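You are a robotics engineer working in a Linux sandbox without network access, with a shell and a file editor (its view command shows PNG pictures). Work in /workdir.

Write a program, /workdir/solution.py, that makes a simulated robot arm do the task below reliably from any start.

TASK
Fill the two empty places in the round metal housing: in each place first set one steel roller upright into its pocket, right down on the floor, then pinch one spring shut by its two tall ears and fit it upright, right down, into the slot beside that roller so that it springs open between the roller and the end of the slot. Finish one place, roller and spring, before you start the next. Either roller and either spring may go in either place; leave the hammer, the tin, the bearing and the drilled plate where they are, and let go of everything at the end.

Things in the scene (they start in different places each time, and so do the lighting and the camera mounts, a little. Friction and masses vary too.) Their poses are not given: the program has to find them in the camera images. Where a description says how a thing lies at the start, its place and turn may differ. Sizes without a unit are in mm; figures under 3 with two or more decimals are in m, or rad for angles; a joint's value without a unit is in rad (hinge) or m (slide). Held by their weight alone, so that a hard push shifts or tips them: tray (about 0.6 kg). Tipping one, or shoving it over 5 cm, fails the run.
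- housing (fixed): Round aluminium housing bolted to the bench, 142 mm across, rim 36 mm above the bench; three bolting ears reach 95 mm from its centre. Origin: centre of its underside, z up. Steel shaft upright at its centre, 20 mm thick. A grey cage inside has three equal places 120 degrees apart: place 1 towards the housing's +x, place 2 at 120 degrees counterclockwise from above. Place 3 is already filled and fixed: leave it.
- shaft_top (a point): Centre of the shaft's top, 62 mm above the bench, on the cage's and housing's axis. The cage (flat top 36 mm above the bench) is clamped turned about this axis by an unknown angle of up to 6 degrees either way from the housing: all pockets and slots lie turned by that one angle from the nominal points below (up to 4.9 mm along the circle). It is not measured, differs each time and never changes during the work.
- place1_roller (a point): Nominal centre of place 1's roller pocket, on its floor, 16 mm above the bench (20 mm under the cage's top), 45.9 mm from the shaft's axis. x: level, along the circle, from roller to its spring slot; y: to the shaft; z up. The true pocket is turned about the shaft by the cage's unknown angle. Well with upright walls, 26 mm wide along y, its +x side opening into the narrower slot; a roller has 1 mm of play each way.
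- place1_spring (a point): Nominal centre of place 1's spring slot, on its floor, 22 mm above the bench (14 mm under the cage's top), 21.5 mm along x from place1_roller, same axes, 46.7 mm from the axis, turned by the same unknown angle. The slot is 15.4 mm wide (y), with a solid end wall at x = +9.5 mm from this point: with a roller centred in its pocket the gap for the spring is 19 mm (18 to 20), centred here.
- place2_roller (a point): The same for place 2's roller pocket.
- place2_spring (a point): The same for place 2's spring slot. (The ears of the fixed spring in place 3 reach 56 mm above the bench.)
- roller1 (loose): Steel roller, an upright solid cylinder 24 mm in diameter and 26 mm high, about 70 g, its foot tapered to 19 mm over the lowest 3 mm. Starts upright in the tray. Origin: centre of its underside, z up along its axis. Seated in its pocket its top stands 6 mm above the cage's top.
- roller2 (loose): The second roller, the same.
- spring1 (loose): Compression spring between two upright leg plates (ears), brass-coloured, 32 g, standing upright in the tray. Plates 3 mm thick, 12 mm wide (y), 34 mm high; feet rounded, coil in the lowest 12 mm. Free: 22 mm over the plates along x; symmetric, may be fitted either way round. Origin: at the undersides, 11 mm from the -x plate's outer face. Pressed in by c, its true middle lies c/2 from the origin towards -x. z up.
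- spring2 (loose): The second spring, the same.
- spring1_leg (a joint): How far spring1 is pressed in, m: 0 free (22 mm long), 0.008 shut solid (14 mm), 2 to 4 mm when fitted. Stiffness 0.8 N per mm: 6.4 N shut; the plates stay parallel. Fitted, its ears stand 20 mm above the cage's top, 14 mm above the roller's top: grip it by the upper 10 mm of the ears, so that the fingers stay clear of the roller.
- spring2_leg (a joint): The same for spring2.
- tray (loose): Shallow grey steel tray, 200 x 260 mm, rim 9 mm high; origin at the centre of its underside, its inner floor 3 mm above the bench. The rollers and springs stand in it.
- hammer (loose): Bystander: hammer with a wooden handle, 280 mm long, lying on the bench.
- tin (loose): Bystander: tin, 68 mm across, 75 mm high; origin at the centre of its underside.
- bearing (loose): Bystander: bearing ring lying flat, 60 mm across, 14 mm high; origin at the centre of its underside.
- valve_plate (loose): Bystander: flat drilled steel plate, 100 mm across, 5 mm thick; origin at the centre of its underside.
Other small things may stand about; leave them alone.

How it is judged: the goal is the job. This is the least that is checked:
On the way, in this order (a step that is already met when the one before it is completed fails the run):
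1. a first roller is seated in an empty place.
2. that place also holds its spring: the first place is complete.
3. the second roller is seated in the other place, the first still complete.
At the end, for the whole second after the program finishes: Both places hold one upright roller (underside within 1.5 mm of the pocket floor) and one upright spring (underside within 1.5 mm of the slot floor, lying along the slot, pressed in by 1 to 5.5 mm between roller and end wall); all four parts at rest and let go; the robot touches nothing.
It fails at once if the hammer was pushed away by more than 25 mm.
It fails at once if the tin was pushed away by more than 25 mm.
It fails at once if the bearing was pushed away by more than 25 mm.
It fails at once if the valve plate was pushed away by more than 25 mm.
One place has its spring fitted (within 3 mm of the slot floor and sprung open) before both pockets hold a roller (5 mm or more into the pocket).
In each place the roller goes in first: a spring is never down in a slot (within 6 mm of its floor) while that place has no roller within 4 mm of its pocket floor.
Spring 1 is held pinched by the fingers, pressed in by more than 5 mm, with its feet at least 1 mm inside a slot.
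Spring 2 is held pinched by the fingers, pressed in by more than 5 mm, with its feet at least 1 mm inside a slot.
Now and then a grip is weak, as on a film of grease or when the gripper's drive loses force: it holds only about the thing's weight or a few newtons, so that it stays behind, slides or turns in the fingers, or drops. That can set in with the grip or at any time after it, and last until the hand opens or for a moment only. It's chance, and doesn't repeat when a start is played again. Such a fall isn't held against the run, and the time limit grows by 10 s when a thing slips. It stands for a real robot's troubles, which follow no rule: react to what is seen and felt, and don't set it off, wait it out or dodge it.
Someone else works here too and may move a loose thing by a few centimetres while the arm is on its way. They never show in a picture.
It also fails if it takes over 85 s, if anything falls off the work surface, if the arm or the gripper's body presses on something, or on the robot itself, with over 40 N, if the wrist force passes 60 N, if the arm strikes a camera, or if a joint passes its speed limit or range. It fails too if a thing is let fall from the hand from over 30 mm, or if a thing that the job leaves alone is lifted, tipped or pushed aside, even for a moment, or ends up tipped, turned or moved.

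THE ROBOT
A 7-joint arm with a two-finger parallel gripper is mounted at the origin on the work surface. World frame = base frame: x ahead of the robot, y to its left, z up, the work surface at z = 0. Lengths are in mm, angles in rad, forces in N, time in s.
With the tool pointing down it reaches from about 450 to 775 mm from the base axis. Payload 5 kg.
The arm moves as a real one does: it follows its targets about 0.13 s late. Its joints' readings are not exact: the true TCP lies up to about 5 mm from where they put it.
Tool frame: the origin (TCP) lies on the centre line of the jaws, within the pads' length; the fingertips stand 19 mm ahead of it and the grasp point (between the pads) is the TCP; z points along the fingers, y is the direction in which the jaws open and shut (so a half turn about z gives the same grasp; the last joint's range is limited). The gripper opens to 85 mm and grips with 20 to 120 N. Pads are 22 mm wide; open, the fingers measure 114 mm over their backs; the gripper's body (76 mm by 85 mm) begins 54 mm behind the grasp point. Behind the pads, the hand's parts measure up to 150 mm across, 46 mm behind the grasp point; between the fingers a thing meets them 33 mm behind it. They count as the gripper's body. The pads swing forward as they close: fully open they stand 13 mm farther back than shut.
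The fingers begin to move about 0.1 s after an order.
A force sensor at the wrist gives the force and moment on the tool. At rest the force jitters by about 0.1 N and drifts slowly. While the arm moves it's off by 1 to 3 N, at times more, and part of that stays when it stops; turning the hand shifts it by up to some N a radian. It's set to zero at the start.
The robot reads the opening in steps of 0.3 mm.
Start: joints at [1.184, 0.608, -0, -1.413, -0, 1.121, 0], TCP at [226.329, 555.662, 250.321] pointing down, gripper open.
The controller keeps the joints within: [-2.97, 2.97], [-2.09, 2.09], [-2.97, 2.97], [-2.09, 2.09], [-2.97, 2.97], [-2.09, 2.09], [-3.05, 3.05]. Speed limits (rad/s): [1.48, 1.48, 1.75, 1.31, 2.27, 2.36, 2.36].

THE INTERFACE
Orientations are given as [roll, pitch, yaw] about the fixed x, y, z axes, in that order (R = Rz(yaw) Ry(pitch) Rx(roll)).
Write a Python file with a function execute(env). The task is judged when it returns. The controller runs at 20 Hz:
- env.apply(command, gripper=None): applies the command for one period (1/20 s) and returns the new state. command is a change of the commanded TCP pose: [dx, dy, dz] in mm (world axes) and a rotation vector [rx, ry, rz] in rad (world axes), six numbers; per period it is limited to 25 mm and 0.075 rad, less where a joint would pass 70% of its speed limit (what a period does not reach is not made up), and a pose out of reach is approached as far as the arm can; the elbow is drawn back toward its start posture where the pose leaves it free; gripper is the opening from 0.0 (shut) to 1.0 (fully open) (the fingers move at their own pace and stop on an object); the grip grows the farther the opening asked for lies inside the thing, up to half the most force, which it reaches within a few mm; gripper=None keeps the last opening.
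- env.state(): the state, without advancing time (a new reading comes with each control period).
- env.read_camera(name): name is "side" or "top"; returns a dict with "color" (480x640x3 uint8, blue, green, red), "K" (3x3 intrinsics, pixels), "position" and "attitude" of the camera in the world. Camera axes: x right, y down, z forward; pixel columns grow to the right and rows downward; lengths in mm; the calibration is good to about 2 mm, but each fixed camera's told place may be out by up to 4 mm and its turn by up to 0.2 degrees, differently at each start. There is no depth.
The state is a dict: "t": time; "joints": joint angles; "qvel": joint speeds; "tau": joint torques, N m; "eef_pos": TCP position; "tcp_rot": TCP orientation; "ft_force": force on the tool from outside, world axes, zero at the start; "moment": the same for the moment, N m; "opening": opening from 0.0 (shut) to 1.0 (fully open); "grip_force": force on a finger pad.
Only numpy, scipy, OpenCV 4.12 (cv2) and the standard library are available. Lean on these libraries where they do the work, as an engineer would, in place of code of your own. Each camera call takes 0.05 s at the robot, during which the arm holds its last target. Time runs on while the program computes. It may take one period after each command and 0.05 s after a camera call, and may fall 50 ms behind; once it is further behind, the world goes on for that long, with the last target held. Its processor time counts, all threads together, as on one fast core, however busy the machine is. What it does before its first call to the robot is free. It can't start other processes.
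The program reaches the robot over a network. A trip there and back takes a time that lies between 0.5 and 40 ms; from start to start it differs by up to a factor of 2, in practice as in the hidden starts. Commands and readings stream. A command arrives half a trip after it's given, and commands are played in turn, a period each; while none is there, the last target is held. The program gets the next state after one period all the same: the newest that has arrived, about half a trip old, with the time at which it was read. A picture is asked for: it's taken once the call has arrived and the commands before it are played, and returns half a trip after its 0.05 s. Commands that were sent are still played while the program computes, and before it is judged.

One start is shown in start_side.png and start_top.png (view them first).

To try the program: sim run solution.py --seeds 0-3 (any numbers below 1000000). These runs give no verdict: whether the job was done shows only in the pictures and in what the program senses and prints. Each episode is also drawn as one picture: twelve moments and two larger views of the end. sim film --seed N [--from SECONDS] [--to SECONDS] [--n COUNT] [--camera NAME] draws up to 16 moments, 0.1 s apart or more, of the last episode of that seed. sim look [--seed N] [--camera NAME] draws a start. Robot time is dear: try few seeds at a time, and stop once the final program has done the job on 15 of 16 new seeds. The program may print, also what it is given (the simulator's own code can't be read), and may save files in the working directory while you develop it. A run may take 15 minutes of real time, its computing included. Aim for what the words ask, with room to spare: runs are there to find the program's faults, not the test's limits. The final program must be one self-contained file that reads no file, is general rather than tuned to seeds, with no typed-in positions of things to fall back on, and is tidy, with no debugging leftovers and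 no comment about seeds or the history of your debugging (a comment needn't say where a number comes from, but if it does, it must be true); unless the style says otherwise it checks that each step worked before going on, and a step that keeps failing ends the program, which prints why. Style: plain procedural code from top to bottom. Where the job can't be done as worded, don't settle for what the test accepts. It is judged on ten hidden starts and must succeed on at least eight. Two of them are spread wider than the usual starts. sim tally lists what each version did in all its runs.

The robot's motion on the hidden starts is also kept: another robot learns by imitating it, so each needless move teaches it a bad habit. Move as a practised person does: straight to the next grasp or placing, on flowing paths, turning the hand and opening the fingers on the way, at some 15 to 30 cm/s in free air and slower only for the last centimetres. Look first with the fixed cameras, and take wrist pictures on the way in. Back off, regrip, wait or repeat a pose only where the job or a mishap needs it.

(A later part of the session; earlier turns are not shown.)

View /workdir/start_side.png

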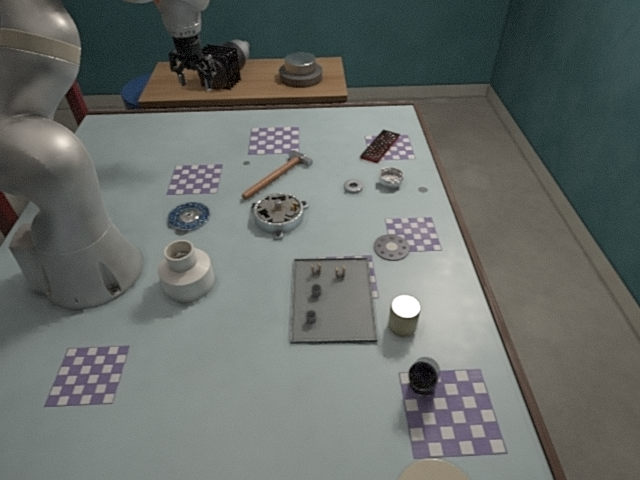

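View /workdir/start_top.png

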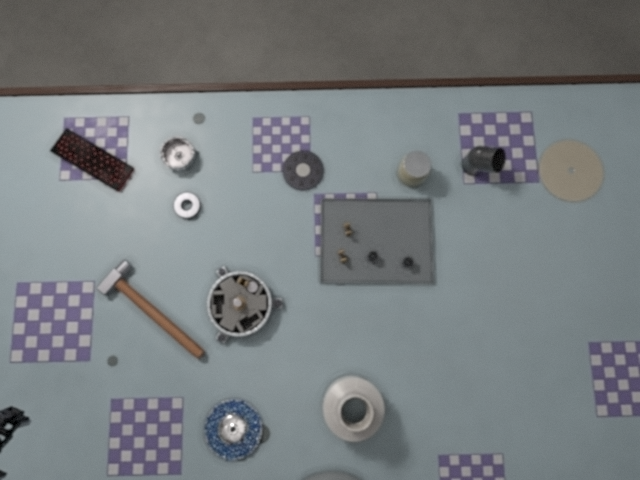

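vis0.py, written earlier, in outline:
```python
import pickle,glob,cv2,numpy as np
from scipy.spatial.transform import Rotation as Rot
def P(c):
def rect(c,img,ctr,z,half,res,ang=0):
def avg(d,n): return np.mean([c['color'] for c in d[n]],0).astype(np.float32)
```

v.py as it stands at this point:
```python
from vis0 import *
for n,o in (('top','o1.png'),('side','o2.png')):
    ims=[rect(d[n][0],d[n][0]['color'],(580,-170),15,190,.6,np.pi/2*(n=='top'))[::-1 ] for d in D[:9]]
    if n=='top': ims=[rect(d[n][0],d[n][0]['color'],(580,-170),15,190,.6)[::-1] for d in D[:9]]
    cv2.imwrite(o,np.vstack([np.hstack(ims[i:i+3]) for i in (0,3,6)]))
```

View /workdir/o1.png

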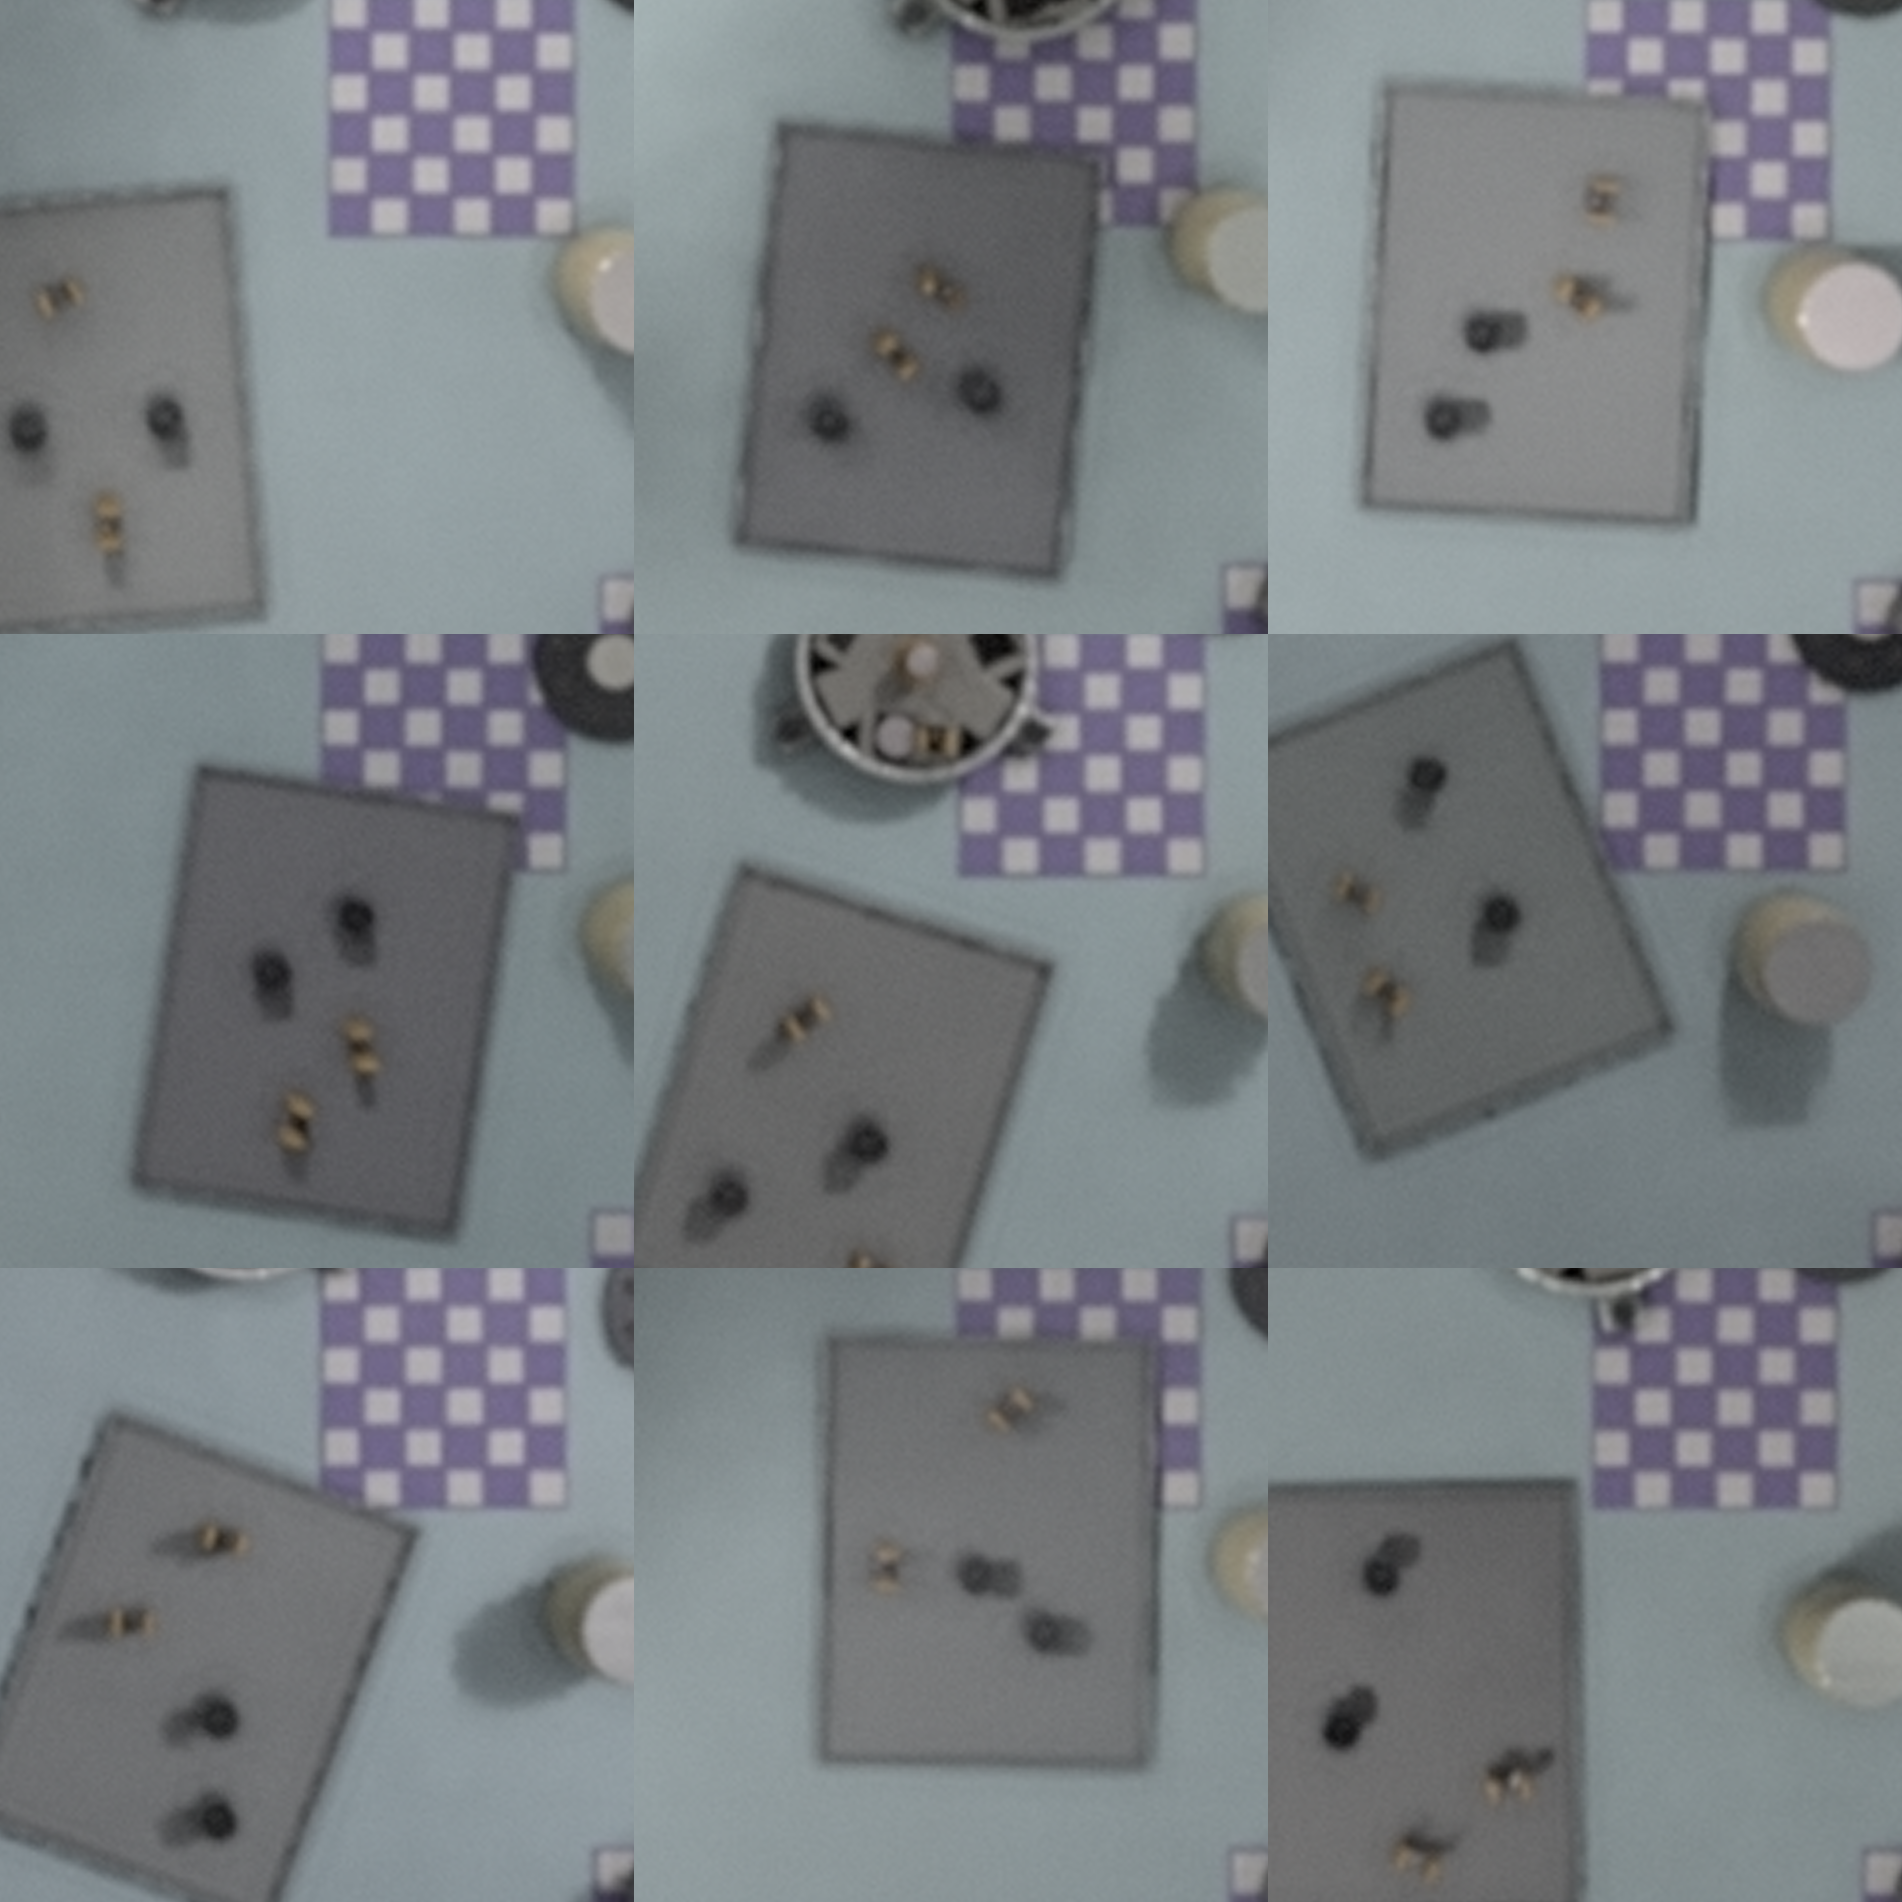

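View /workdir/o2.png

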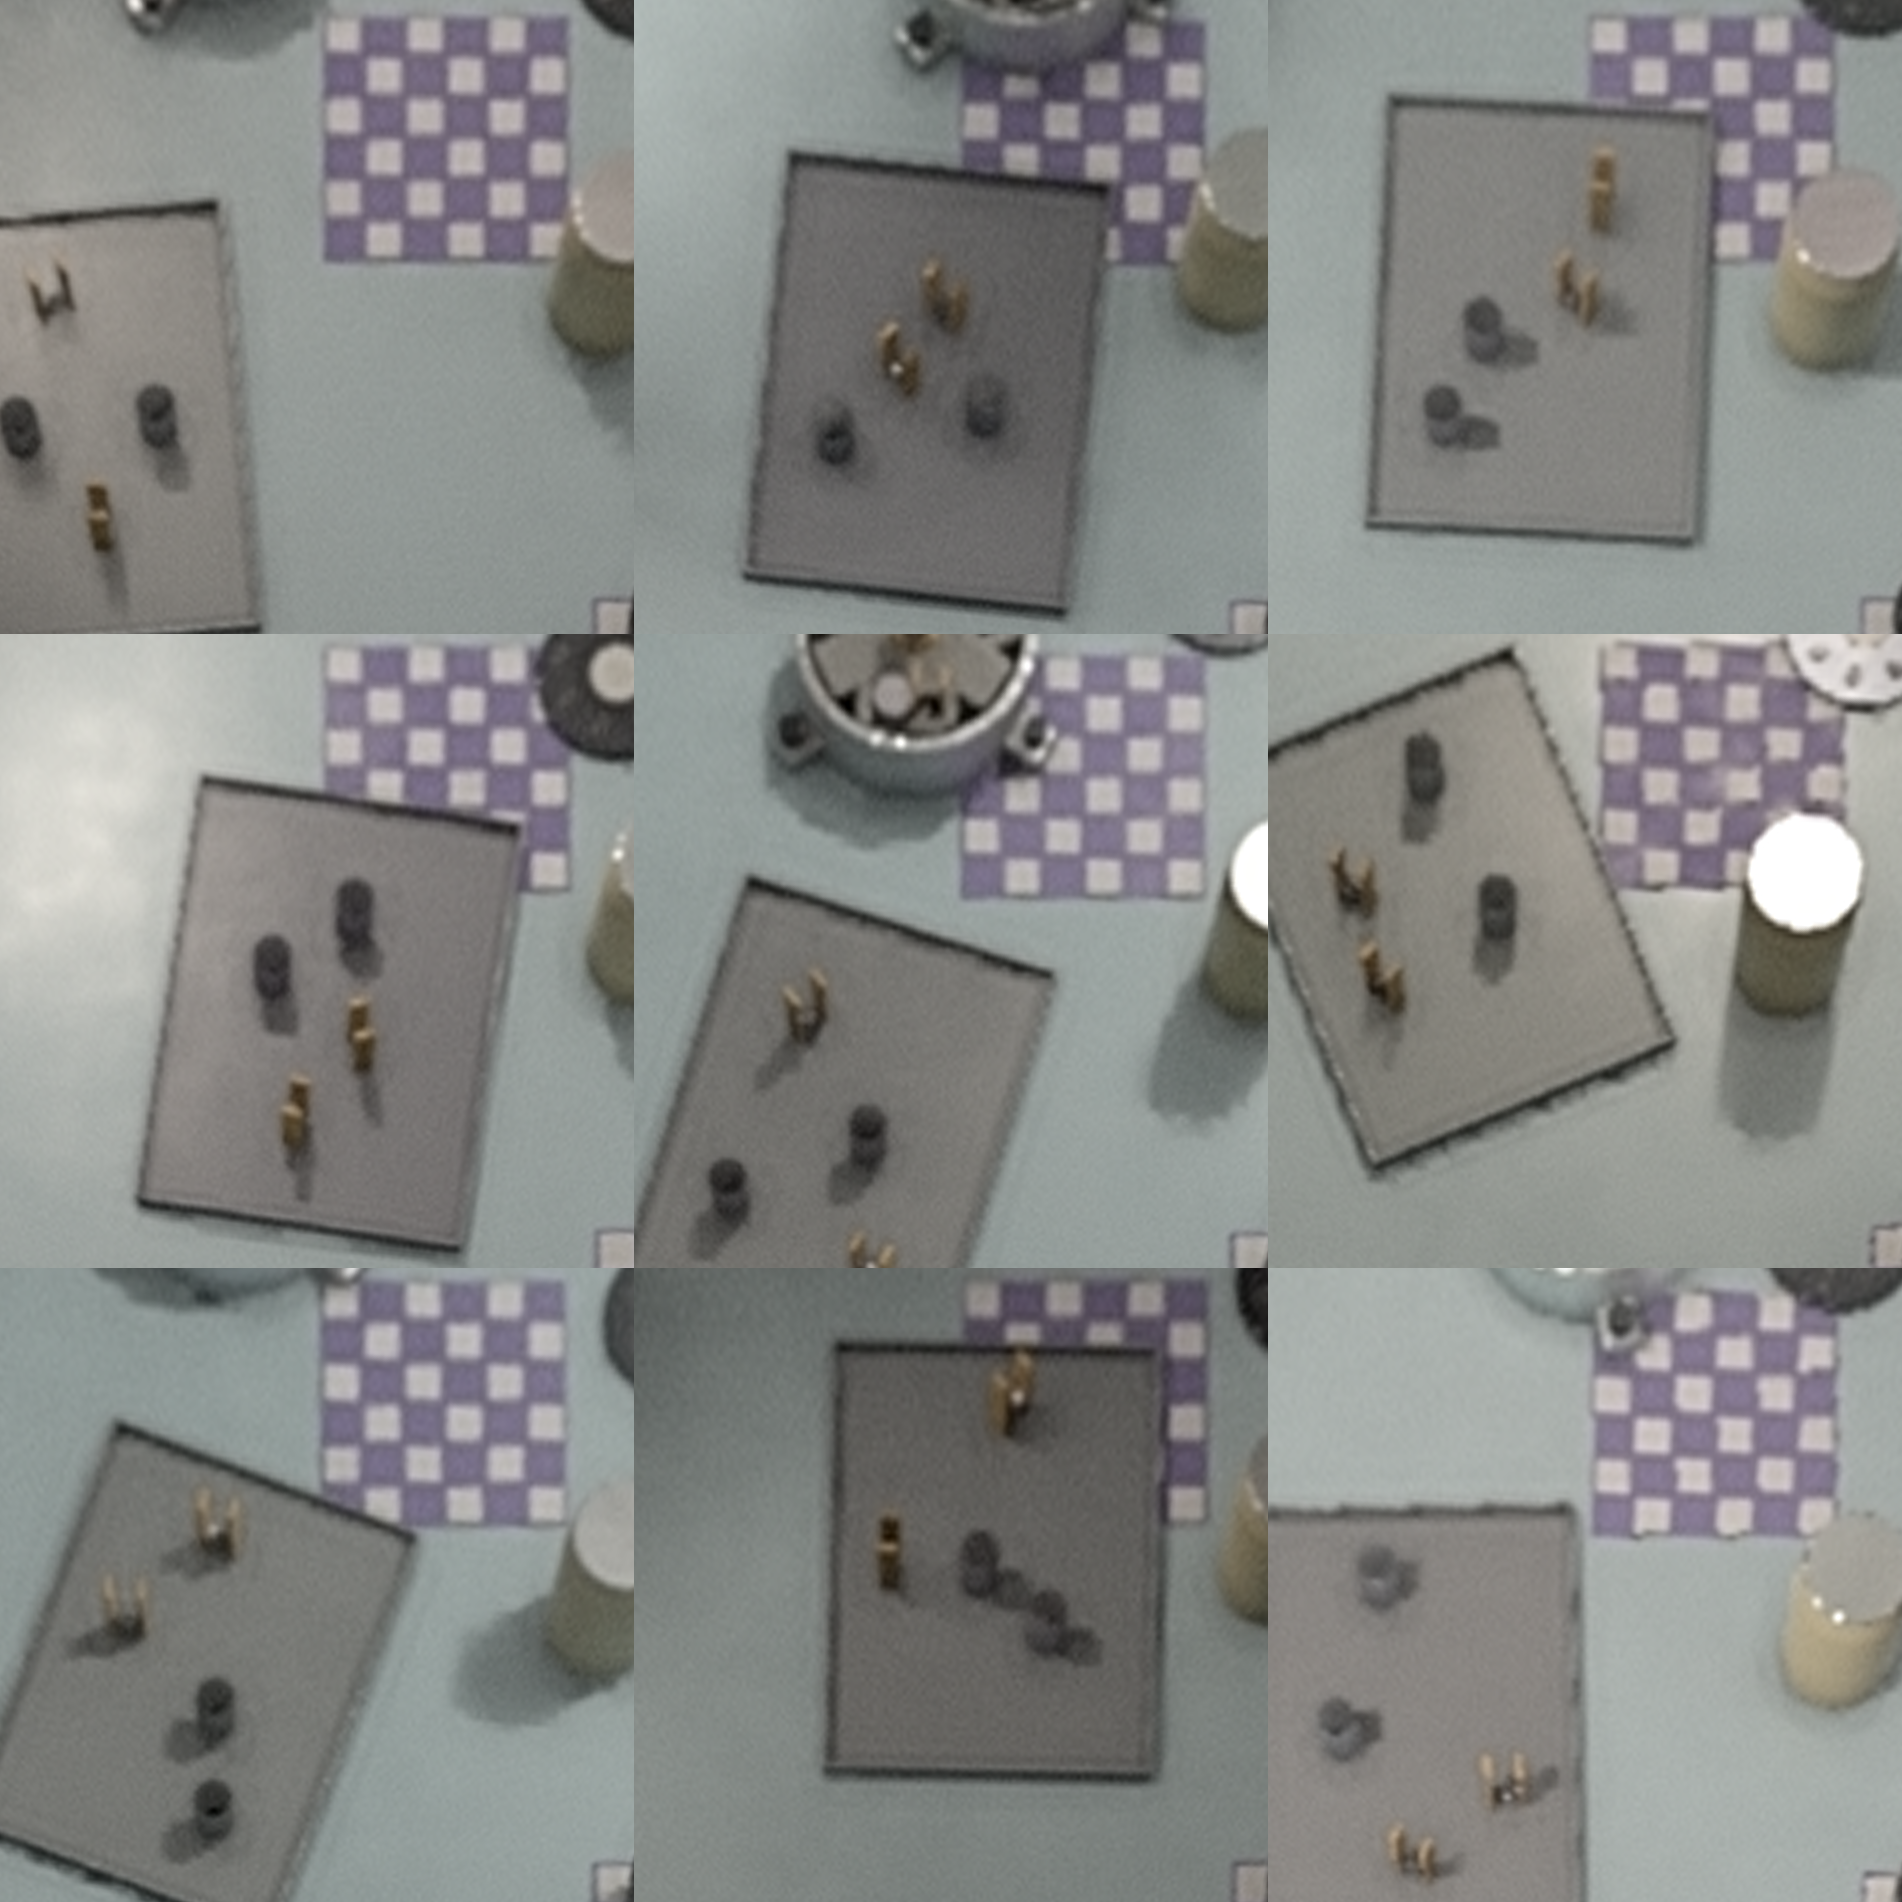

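```bash
cd /workdir; cat > vis1.py <<'E'
import numpy as np, cv2
from scipy.optimize import least_squares
from scipy.spatial.transform import Rotation
TRAY_FLOOR=3.; CAGE_TOP=36.
def rot2(a):
    return np.array([[np.cos(a),-np.sin(a)],[np.sin(a),np.cos(a)]])
def view(c):
    R=Rotation.from_euler('xyz',c['attitude']).as_matrix()
    pos=np.array(c['position'],float)
    return {'P':c['K']@np.c_[R.T,-R.T@pos],'pos':pos,'bgr':c['color'].astype(np.float32)}
def project(v,pts):
    h=np.asarray(pts,float)@v['P'][:,:3].T+v['P'][:,3]
    return h[...,:2]/h[...,2:]
def rectify(v,img,ctr,z,half,res,ang=0):
    n=int(round(2*half/res))+1
    c,s=np.cos(ang),np.sin(ang)
    A=np.array([[c,-s,ctr[0]],[s,c,ctr[1]],[0,0,z],[0,0,1]])@np.array([[res,0,-half],[0,res,-half],[0,0,1]])
    return cv2.warpPerspective(img,v['P']@A,(n,n),flags=cv2.INTER_LINEAR|cv2.WARP_INVERSE_MAP,borderMode=cv2.BORDER_REPLICATE)
def grey(v): return v['bgr'].mean(2)
def brass(b): return (b[...,2]*.7+b[...,1]*.3-b[...,0])/(b.mean(2)+30)
SS=6
def render(v,solids,box,blur):
    u0,v0,w,h=box
    canvas=np.zeros((h*SS,w*SS,4),np.uint8)
    for layer,pts in solids:
        uv=((project(v,pts)-(u0,v0)+.5)*SS-.5)*16
        col=[0,0,0,0]; col[layer]=255
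        cv2.fillConvexPoly(canvas,cv2.convexHull(np.round(uv).astype(np.int32)),col,shift=4)
    m=cv2.resize(canvas,(w,h),interpolation=cv2.INTER_AREA).astype(np.float32)/255
    return cv2.GaussianBlur(m,(0,0),blur).reshape(-1,4)
def box_around(v,pts,margin):
    uv=project(v,pts)
    lo=np.maximum(np.floor(uv.min(0))-margin,0).astype(int); hi=np.minimum(np.ceil(uv.max(0))+margin,(639,479)).astype(int)
    return (*lo,*(hi-lo+1))
def crop(img,box): return img[box[1]:box[1]+box[3],box[0]:box[0]+box[2]]
def fit(v,img,model,p0,box,blur=.9,weight=None,iters=8,dbg=None):
    data=crop(img,box).reshape(box[2]*box[3],-1)
    gx,gy=np.meshgrid(np.linspace(-1,1,box[2]),np.linspace(-1,1,box[3]))
    back=np.c_[np.ones(gx.size),gx.ravel(),gy.ravel()]
    w=np.ones((gx.size,1)) if weight is None else weight.reshape(-1,1)
    def solve(A):
        A=A*w
        c=np.linalg.solve(A.T@A+1e-4*np.eye(A.shape[1]),A.T@(data*w))
        return (A@c-data*w).ravel(),c
    def res(p): return solve(np.c_[render(v,model(p),box,blur),back])[0]
    def jac(p):
        return np.array([res(p+d)-res(p-d) for d in .5*np.eye(len(p))]).T
    p=np.array(p0,float)
    r=least_squares(lambda d:res(p+3*d),0*p,lambda d:3*jac(p+3*d),max_nfev=iters,ftol=1e-3)
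    p=p+3*r.x
    A=np.c_[render(v,model(p),box,blur),back]
    e,c=solve(A)
    if dbg is not None: dbg.append((data.reshape(box[3],box[2],-1),(A@c).reshape(box[3],box[2],-1)))
    return p,1-(e**2).sum()/(solve(back)[0]**2).sum(),c[:4]
CIRC=np.c_[np.cos(np.arange(20)*np.pi/10),np.sin(np.arange(20)*np.pi/10),np.zeros(20)]
def roller(p,z=TRAY_FLOOR):
    b=np.array([p[0],p[1],z])
    foot=np.r_[CIRC*9.5+b,CIRC*12+b+(0,0,3)]; top=CIRC*12+b+(0,0,26)
    return [(2,np.r_[CIRC*11+b,CIRC*12+b+(p[2],p[3],0)]),(0,np.r_[foot,top]),(1,top)]
def cuboid(xs,ys,zs): return np.array([(x,y,z) for x in xs for y in ys for z in zs],float)
PL=[cuboid((s*8,s*11),(-6,6),(0,34)) for s in (-1,1)]
COIL=cuboid((-8,8),(-4,4),(2,11))
def spring(p,v,z=TRAY_FLOOR):
    R=np.eye(3); R[:2,:2]=rot2(p[2]/10)
    b=np.array([p[0],p[1],z])
    far,near=sorted((q@R.T+b for q in PL),key=lambda q:-np.linalg.norm(q.mean(0)-v['pos']))
    return [(0,far),(1,COIL@R.T+b),(0,near)]
def find_tray(v):
    res=4.;half=400;ctr=np.array([560.,0])
    g=np.log(rectify(v,cv2.GaussianBlur(grey(v),(0,0),.7),ctr,6,half,res)+10)
    ridge=np.minimum(cv2.morphologyEx(g,cv2.MORPH_BLACKHAT,np.ones((5,5))),.15)
    best=(-1,)
    for a in np.radians(np.arange(0,180,3)):
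        t=np.zeros((85,85),np.float32)
        c=np.array([(-1,-1),(1,-1),(1,1),(-1,1)])*(98,128)@rot2(a).T/res+42
        cv2.polylines(t,[np.round(c*16).astype(np.int32)],True,1,shift=4)
        t=cv2.GaussianBlur(t,(0,0),.9);t/=t.sum()
        m=np.zeros_like(t);cv2.fillConvexPoly(m,np.round((c-42)*.9+42).astype(np.int32),1)
        _,s,_,loc=cv2.minMaxLoc(cv2.matchTemplate(ridge,t-m/m.sum(),cv2.TM_CCORR))
        best=max(best,(s,loc,a))
    return (np.array(best[1])+42)*res-half+ctr,best[2],best[0]
def peaks(score,n,radius):
    score=score.copy();out=[]
    for _ in range(n):
        _,s,_,loc=cv2.minMaxLoc(score); out.append((np.array(loc,float),s)); cv2.circle(score,loc,radius,-9,-1)
    return out
def find_parts(v,ctr,ang):
    res=2.;half=130
    im=rectify(v,v['bgr'],ctr,18,half,res,ang)
    inside=np.zeros(im.shape[:2],bool);inside[8:-8,23:-23]=True
    b=brass(im);b=cv2.GaussianBlur(b-np.median(b[inside]),(0,0),3.5)
    sp=peaks(np.where(inside,b,-9),2,14)
    g=np.log(im.mean(2)+10); d=np.median(g[inside])-cv2.GaussianBlur(g,(0,0),3)
    d=np.where(inside,d,-9).astype(np.float32)
    for l,_ in sp: cv2.circle(d,tuple(l.astype(int)),13,-9,-1)
    ro=peaks(d,2,17)
    f=lambda L:[(ctr+rot2(ang)@(l*res-half),s) for l,s in L]
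    return f(ro),f(sp)
def fit_roller(v,xy,shadows,dbg=None):
    box=box_around(v,cuboid((xy[0]-28,xy[0]+28),(xy[1]-28,xy[1]+28),(3,20)),1)
    g=grey(v)
    return max((fit(v,g,roller,[*xy,*s],box,dbg=dbg) for s in shadows),key=lambda r:r[1])
def fit_spring(v,xy,yaws,dbg=None):
    box=box_around(v,cuboid((xy[0]-16,xy[0]+16),(xy[1]-16,xy[1]+16),(3,37)),2)
    b=brass(v['bgr'])
    return max((fit(v,b,lambda p:spring(p,v),[*xy,a*10],box,blur=1.1,dbg=dbg) for a in yaws),key=lambda r:r[1])
if __name__=='__main__':
    from vis0 import D
    import time
    np.set_printoptions(precision=1,suppress=True,linewidth=170)
    rows=[]
    for d in D:
        v=view(d['top'][0]);s=view(d['side'][0]);t0=time.process_time()
        c,a,sc=find_tray(v);t1=time.process_time();ro,sp=find_parts(v,c,a)
        print('tray',c,np.degrees(a).round(),round(sc,3),round(t1-t0,2))
        dbg=[]
        for xy,q in ro:
            p,k,_=fit_roller(v,xy,[(15,0),(-8,13),(-8,-13)]);p,k,_=fit_roller(v,p[:2],[p[2:]],dbg);p2,k2,_=fit_roller(s,p[:2],[p[2:]],dbg)
            print('  R %.2f'%q,p,p[:2]-xy,'%.2f'%k,'side',p2-p,'%.2f'%k2)
        for xy,q in sp:
            p,k,_=fit_spring(v,xy,[0,1.05,2.1]);p,k,_=fit_spring(v,p[:2],[p[2]/10],dbg);p2,k2,_=fit_spring(s,p[:2],[p[2]/10],dbg)
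            print('  S %.2f'%q,p*(1,1,5.73),p[:2]-xy,'%.2f'%k,'side',(p2-p)*(1,1,5.73),'%.2f'%k2)
        print(time.process_time()-t1)
        rows.append(np.hstack([cv2.resize(np.clip((x-a.min())/np.ptp(a)*255,0,255).astype(np.uint8),(120,120),interpolation=cv2.INTER_NEAREST) for a,b in dbg for x in (a,b)]))
    cv2.imwrite('o1.png',np.vstack(rows))
E
OMP_NUM_THREADS=1 OPENBLAS_NUM_THREADS=1 python3 vis1.py
```

View /workdir/o1.png

```text
tray [ 440. -232.] 6.0 0.06 0.03
  R 0.58 [ 406.3 -236.7    4.6  -23.7] [-0.3  2.9] 0.95 side [-3.8 -3.6  0.3  7.2] 0.96
  R 0.51 [ 490.5 -236.5   -2.2    7.9] [ 2.1 -3.5] 0.89 side [-5.5  2.1  1.3 -1.8] 0.84
  S 0.13 [ 454.5 -292.1   90.9] [ 0.3 -1.2] 0.94 side [-4.3 -1.5  1.4] 0.93
  S 0.08 [ 425.6 -158.4   26.3] [-2.5 -1.5] 0.89 side [-4.9  1.8  1.4] 0.88
0.294107165
tray [540. 232.] 135.0 0.054 0.03
  R 0.28 [602.3 148.8  -9.2  -2.6] [ 15.6 -11.1] 0.46 side [ 5.2 -4.1  2.9  3.2] 0.12
  R 0.23 [658.1 258.3  -6.4 -33.3] [  0.7 -14.7] 0.20 side [  0.8   5.5   6.3 -12.5] 0.16
  S 0.04 [676.9 266.2  74.2] [-0.3 10.1] 0.45 side [  4.5 -13.9 -59.5] 0.38
  S 0.03 [556.  370.5  42.5] [-5.2 -1.5] 0.24 side [-0.7  3.2 -2.2] 0.46
0.2961021180000001
tray [ 552. -164.] 177.0 0.062 0.03
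  R 0.65 [ 518.1 -178.5   17.5   -1.2] [-3.   1.9] 0.98 side [ 1.6 -2.3  1.4  1.1] 0.81
  R 0.63 [ 494.4 -229.9   18.3   -1.9] [-2.   1.3] 0.98 side [ 1.5 -3.   0.1  2.5] 0.82
  S 0.12 [ 575.1 -157.6  139.9] [-1.2  1.7] 0.92 side [ 0.2  0.8 -1.9] 0.91
  S 0.07 [ 590.4 -100.5   82.8] [-1.2 -4.5] 0.90 side [-0.2  2.4 -0.4] 0.95
0.269685207
tray [536. 220.] 36.0 0.045 0.03
  R 0.91 [584.6 150.6   9.5  21.2] [0.1 4.2] 0.54 side [ 1.1 12.2 26.8 -5. ] 0.25
  R 0.70 [609.6 207.8 -19.4 -25.2] [-2.7 -5.8] 0.30 side [-15.4   5.5  11.2   0.5] 0.37
  S 0.25 [596.4 169.5  66.6] [-0.4 -0.8] 0.86 side [-6.5 20.5 -2.7] 0.69
  S 0.21 [636.1 159.6 -58.7] [ 2.2 -0.5] 0.88 side [ 2.7  6.1 -8.8] 0.39
0.25379712499999996
tray [ 532. -204.] 162.0 0.032 0.03
  R 0.71 [ 529.  -282.9  -14.2  -22.8] [0.8 4. ] 0.96 side [ 1.3 -1.7  1.   4.9] 0.94
  R 0.19 [ 469.1 -230.1   21.2   17.7] [-1.1  2.2] 0.64 side [ 0.5 -0.3  9.3 13.7] 0.68
  S 0.10 [ 492.8 -210.5   41.2] [3.8 2.7] 0.84 side [ 0.5  4.4 -4.3] 0.91
  S 0.02 [ 507.6 -195.3   47.4] [-0.9 -3.1] 0.14 side [ 1.2  2.5 -7.8] 0.31
0.2821735970000001
tray [ 492. -140.] 24.0 0.068 0.03
  R 0.71 [ 528.  -146.6   -4.8  -22.9] [-1.2  3.1] 0.97 side [-0.3 -0.6  1.2  3.4] 0.97
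  R 0.65 [484.2 -64.1  -6.3 -21.6] [-1.2  2.2] 0.96 side [-0.5 -0.3  1.3  1.5] 0.91
  S 0.11 [ 460.6 -194.1  138.1] [-1.2  1. ] 0.93 side [-1.1  3.9 -1.9] 0.92
  S 0.08 [ 443.3 -135.4  -26.8] [ 4.7 -2.2] 0.91 side [-1.3  4.  -0.7] 0.82
0.27222929900000015
tray [ 504. -224.] 159.0 0.071 0.03
  R 0.77 [ 518.7 -308.4  -18.3  -10.5] [-1.  3.] 0.97 side [-0.6 -0.2 -0.9  1. ] 0.87
  R 0.70 [ 519.8 -248.   -18.7   -9.8] [-0.2  1.4] 0.96 side [-0.4 -0.2 -0.1  1.3] 0.89
  S 0.11 [ 522.4 -143.1  -12.8] [ 4.  -1.3] 0.91 side [ -1.6   5.7 -11.3] 0.90
  S 0.09 [ 468.2 -193.1   -1.6] [ 5.8 -0.1] 0.88 side [-1.9  6.  -8.5] 0.89
0.2988832399999999
tray [ 604. -148.] 0.0 0.051 0.03
  R 0.46 [ 593.9 -162.8   19.2   -5.7] [-4.1  1.2] 0.92 side [3.2 2.1 4.4 0.5] 0.88
  R 0.46 [ 635.5 -198.1   20.1   -6.5] [-2.5  1.9] 0.76 side [1.8 2.  1.6 3.1] 0.61
  S 0.08 [614.5 -64.8  39. ] [2.5 1.2] 0.89 side [ 1.5  7.1 12.9] 0.88
  S 0.07 [ 541.4 -159.1   87.4] [-0.6 -3.1] 0.91 side [ 1.8  5.8 -0.5] 0.88
0.2723108289999998
tray [476. 220.] 6.0 0.04 0.03
  R 1.25 [566.5 120.8  20.1   2.8] [-4.5  1.4] 0.51 side [  1.5   3.1 -14.9   1.1] 0.25
  R 0.77 [548.8 116.7  36.7  12. ] [11.2  4.8] 0.48 side [-1.8  0.1  0.  -1.4] 0.13
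  S 0.35 [385.9 322.8   1.2] [-0.8 -0.5] 0.36 side [ 0.5 -3.9 -4.6] 0.27
  S 0.35 [432.4 327.   11.1] [-2.2  0.7] 0.38 side [ 2.7 -4.6 18.2] 0.32
0.282417927
tray [572. 224.] 18.0 0.042 0.03
  R 1.52 [633.3 184.  -17.9   0.8] [ 0.2 -0.9] 0.73 side [-11.    9.5  18.3 -26.3] 0.32
  R 1.44 [597.  110.5 -14.1  22. ] [-0.7 -2. ] 0.57 side [ -9.3   2.6   6.8 -10.7] 0.37
  S 0.24 [689.5 140.5  75.7] [ 2.4 -1. ] 0.79 side [-11.9  11.1  40.6] 0.44
  S 0.17 [632.1 132.  133.3] [2.6 0.8] 0.81 side [-5.  13.5 -2.2] 0.39
0.26430664299999984
```

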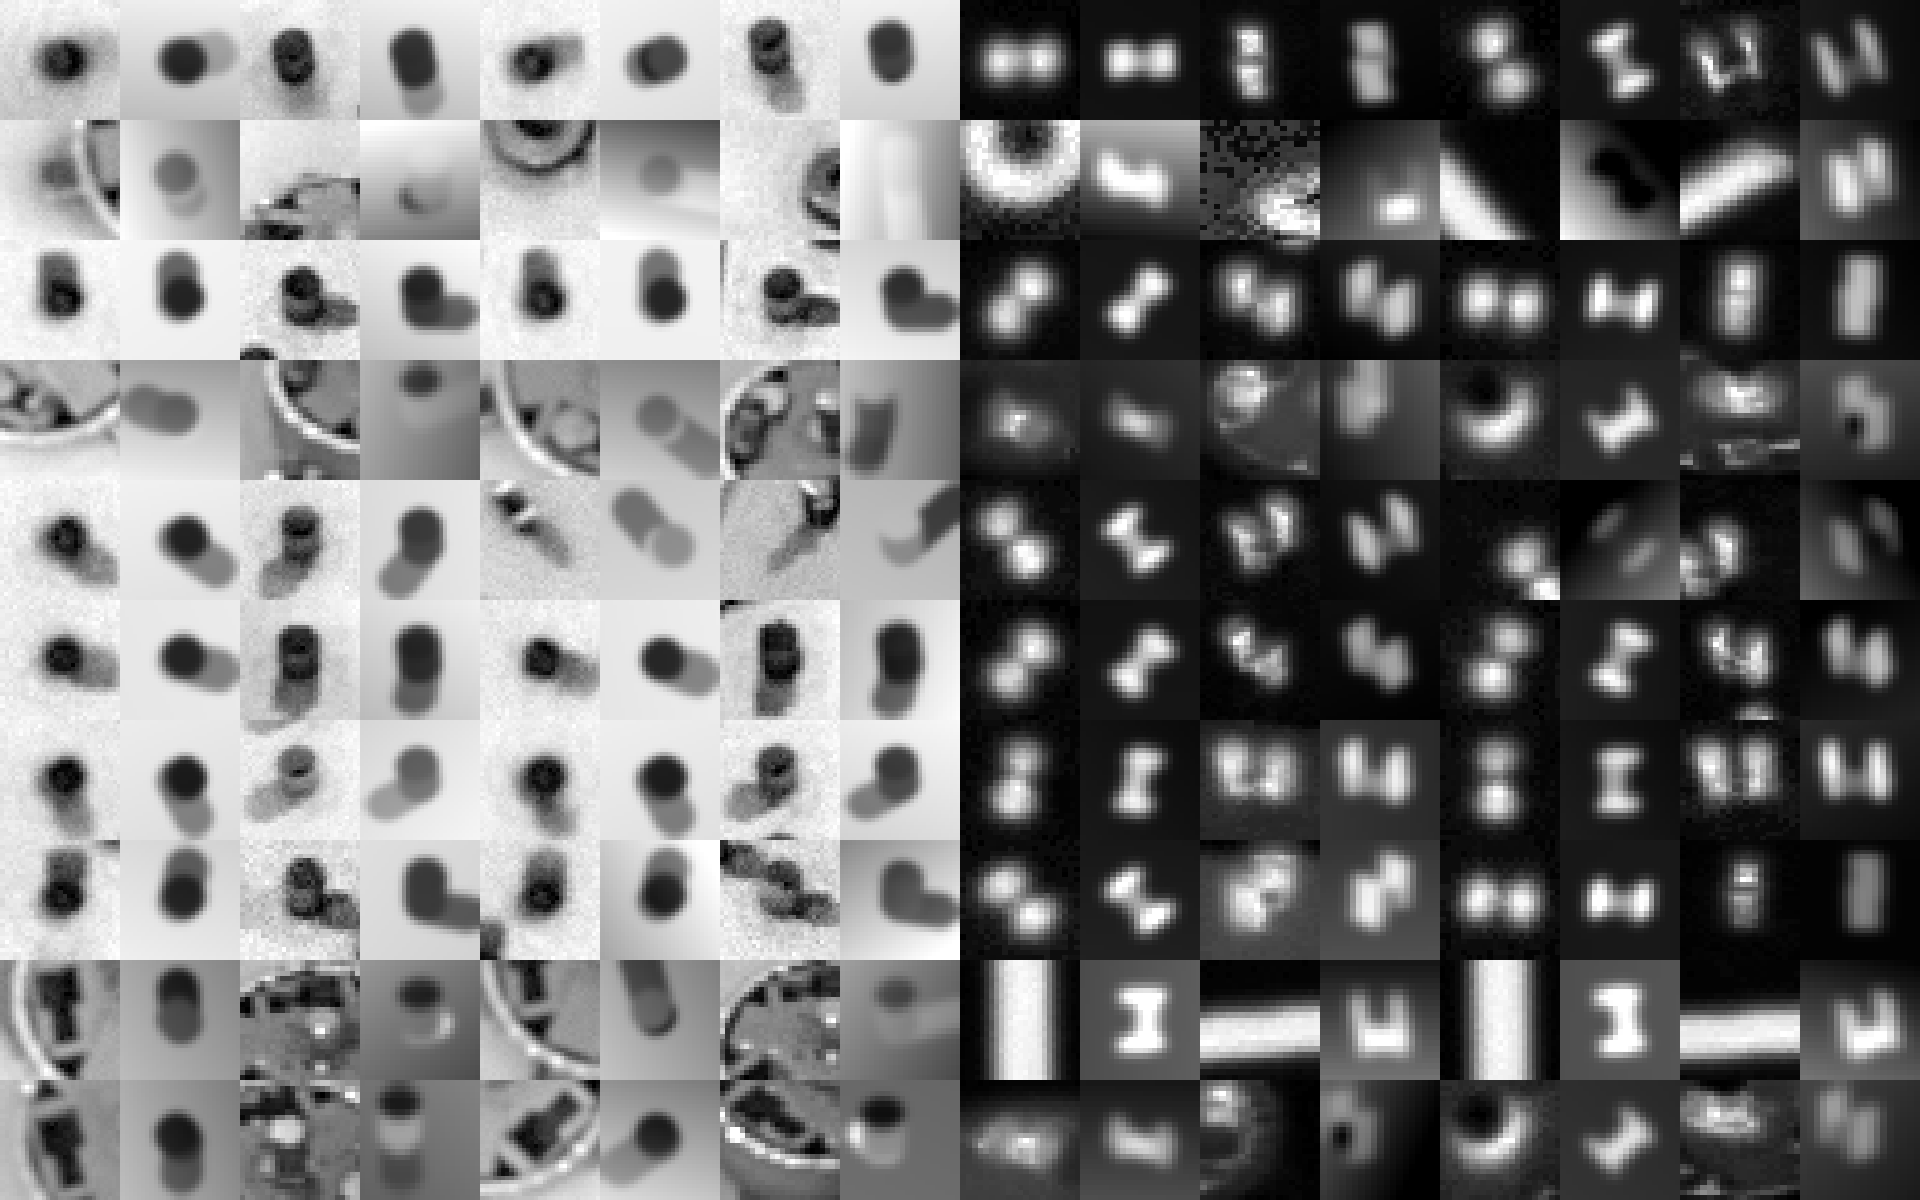

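```bash
cd /workdir; cat > v.py <<'E'
from vis0 import D,avg
from vis1 import *
rows=[]
for d in D[1:9:2]+D[8:10]:
    v=view(d['top'][0])
    im=rectify(v,cv2.GaussianBlur(v['bgr'],(0,0),.7),(560,0),6,400,4)
    g=np.log(im.mean(2)+10)
    ridge=np.minimum(cv2.morphologyEx(g,cv2.MORPH_BLACKHAT,np.ones((5,5))),.15)
    rows.append(cv2.resize(np.vstack([ridge/.15*255,128+1000*(im[...,1]-im[...,2])/(im[...,1]+im[...,2])]),None,fx=1.6,fy=1.6))
top=np.hstack(rows)
cv2.imwrite('o1.png',np.clip(top,0,255).astype(np.uint8))
rows=[]
for i,pts in ((0,[(454,-292),(425,-158),(406,-236)]),(2,[(575,-157),(590,-100),(518,-178)]),(5,[(460,-194),(443,-135),(528,-146)]),(6,[(522,-143),(468,-193),(520,-248)])):
    r=[]
    for p in pts:
        for n in ('top','side'):
            v=view(D[i][n][0]);u=project(v,(*p,18)).round().astype(int)
            r.append(cv2.resize(avg(D[i],n)[u[1]-12:u[1]+12,u[0]-12:u[0]+12],(312,312),interpolation=cv2.INTER_NEAREST))
    rows.append(np.hstack(r))
cv2.imwrite('o2.png',np.clip(np.vstack(rows)*1.4,0,255).astype(np.uint8))
for d in D[:5]:
  for n in ('top','side'):
    v=view(d[n][0]);b=avg(d,n);out=[]
    for p in ((780,50,0),(760,-420,0),(480,600,0),(780,500,0)):
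        u=project(v,p).round().astype(int)
        if u.min()<20 or u[1]>460 or u[0]>620: continue
        c=b[u[1]-16:u[1]+16,u[0]-16:u[0]+16].astype(float)
        w=cv2.createHanningWindow((32,32),cv2.CV_64F)
        A=c.mean(2).astype(np.float32);B=(c[...,1]-c[...,0]).astype(np.float32)
        try: out.append(cv2.findTransformECC(A,B,np.eye(2,3,dtype=np.float32),cv2.MOTION_TRANSLATION)[1][:,2].round(2))
        except: pass
    print(n,out)
E
python3 v.py
```

View /workdir/o1.png

View /workdir/o2.png

```text
top [array([-0.24, -1.14], dtype=float32), array([12.76, 12.67], dtype=float32), array([0.08, 0.01], dtype=float32)]
side [array([-0.12,  0.34], dtype=float32), array([ 1.09, -0.99], dtype=float32), array([-12.1 ,   6.95], dtype=float32)]
top [array([ 0.38, -0.09], dtype=float32), array([ 0.02, -0.27], dtype=float32)]
side [array([-0.93,  4.36], dtype=float32), array([ 0.16, -0.22], dtype=float32), array([  8.71, -24.49], dtype=float32)]
top [array([-0.12, -0.18], dtype=float32)]
side [array([ 0.28, -0.12], dtype=float32), array([-8.1 ,  7.09], dtype=float32)]
top [array([ 0.15, -0.3 ], dtype=float32), array([ 0.11, -0.07], dtype=float32)]
side [array([0.06, 0.26], dtype=float32), array([-1.26,  0.08], dtype=float32)]
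top [array([10.8 , 12.43], dtype=float32), array([-0.01,  0.15], dtype=float32)]
side [array([0.31, 0.06], dtype=float32), array([-0.05,  0.02], dtype=float32)]
```

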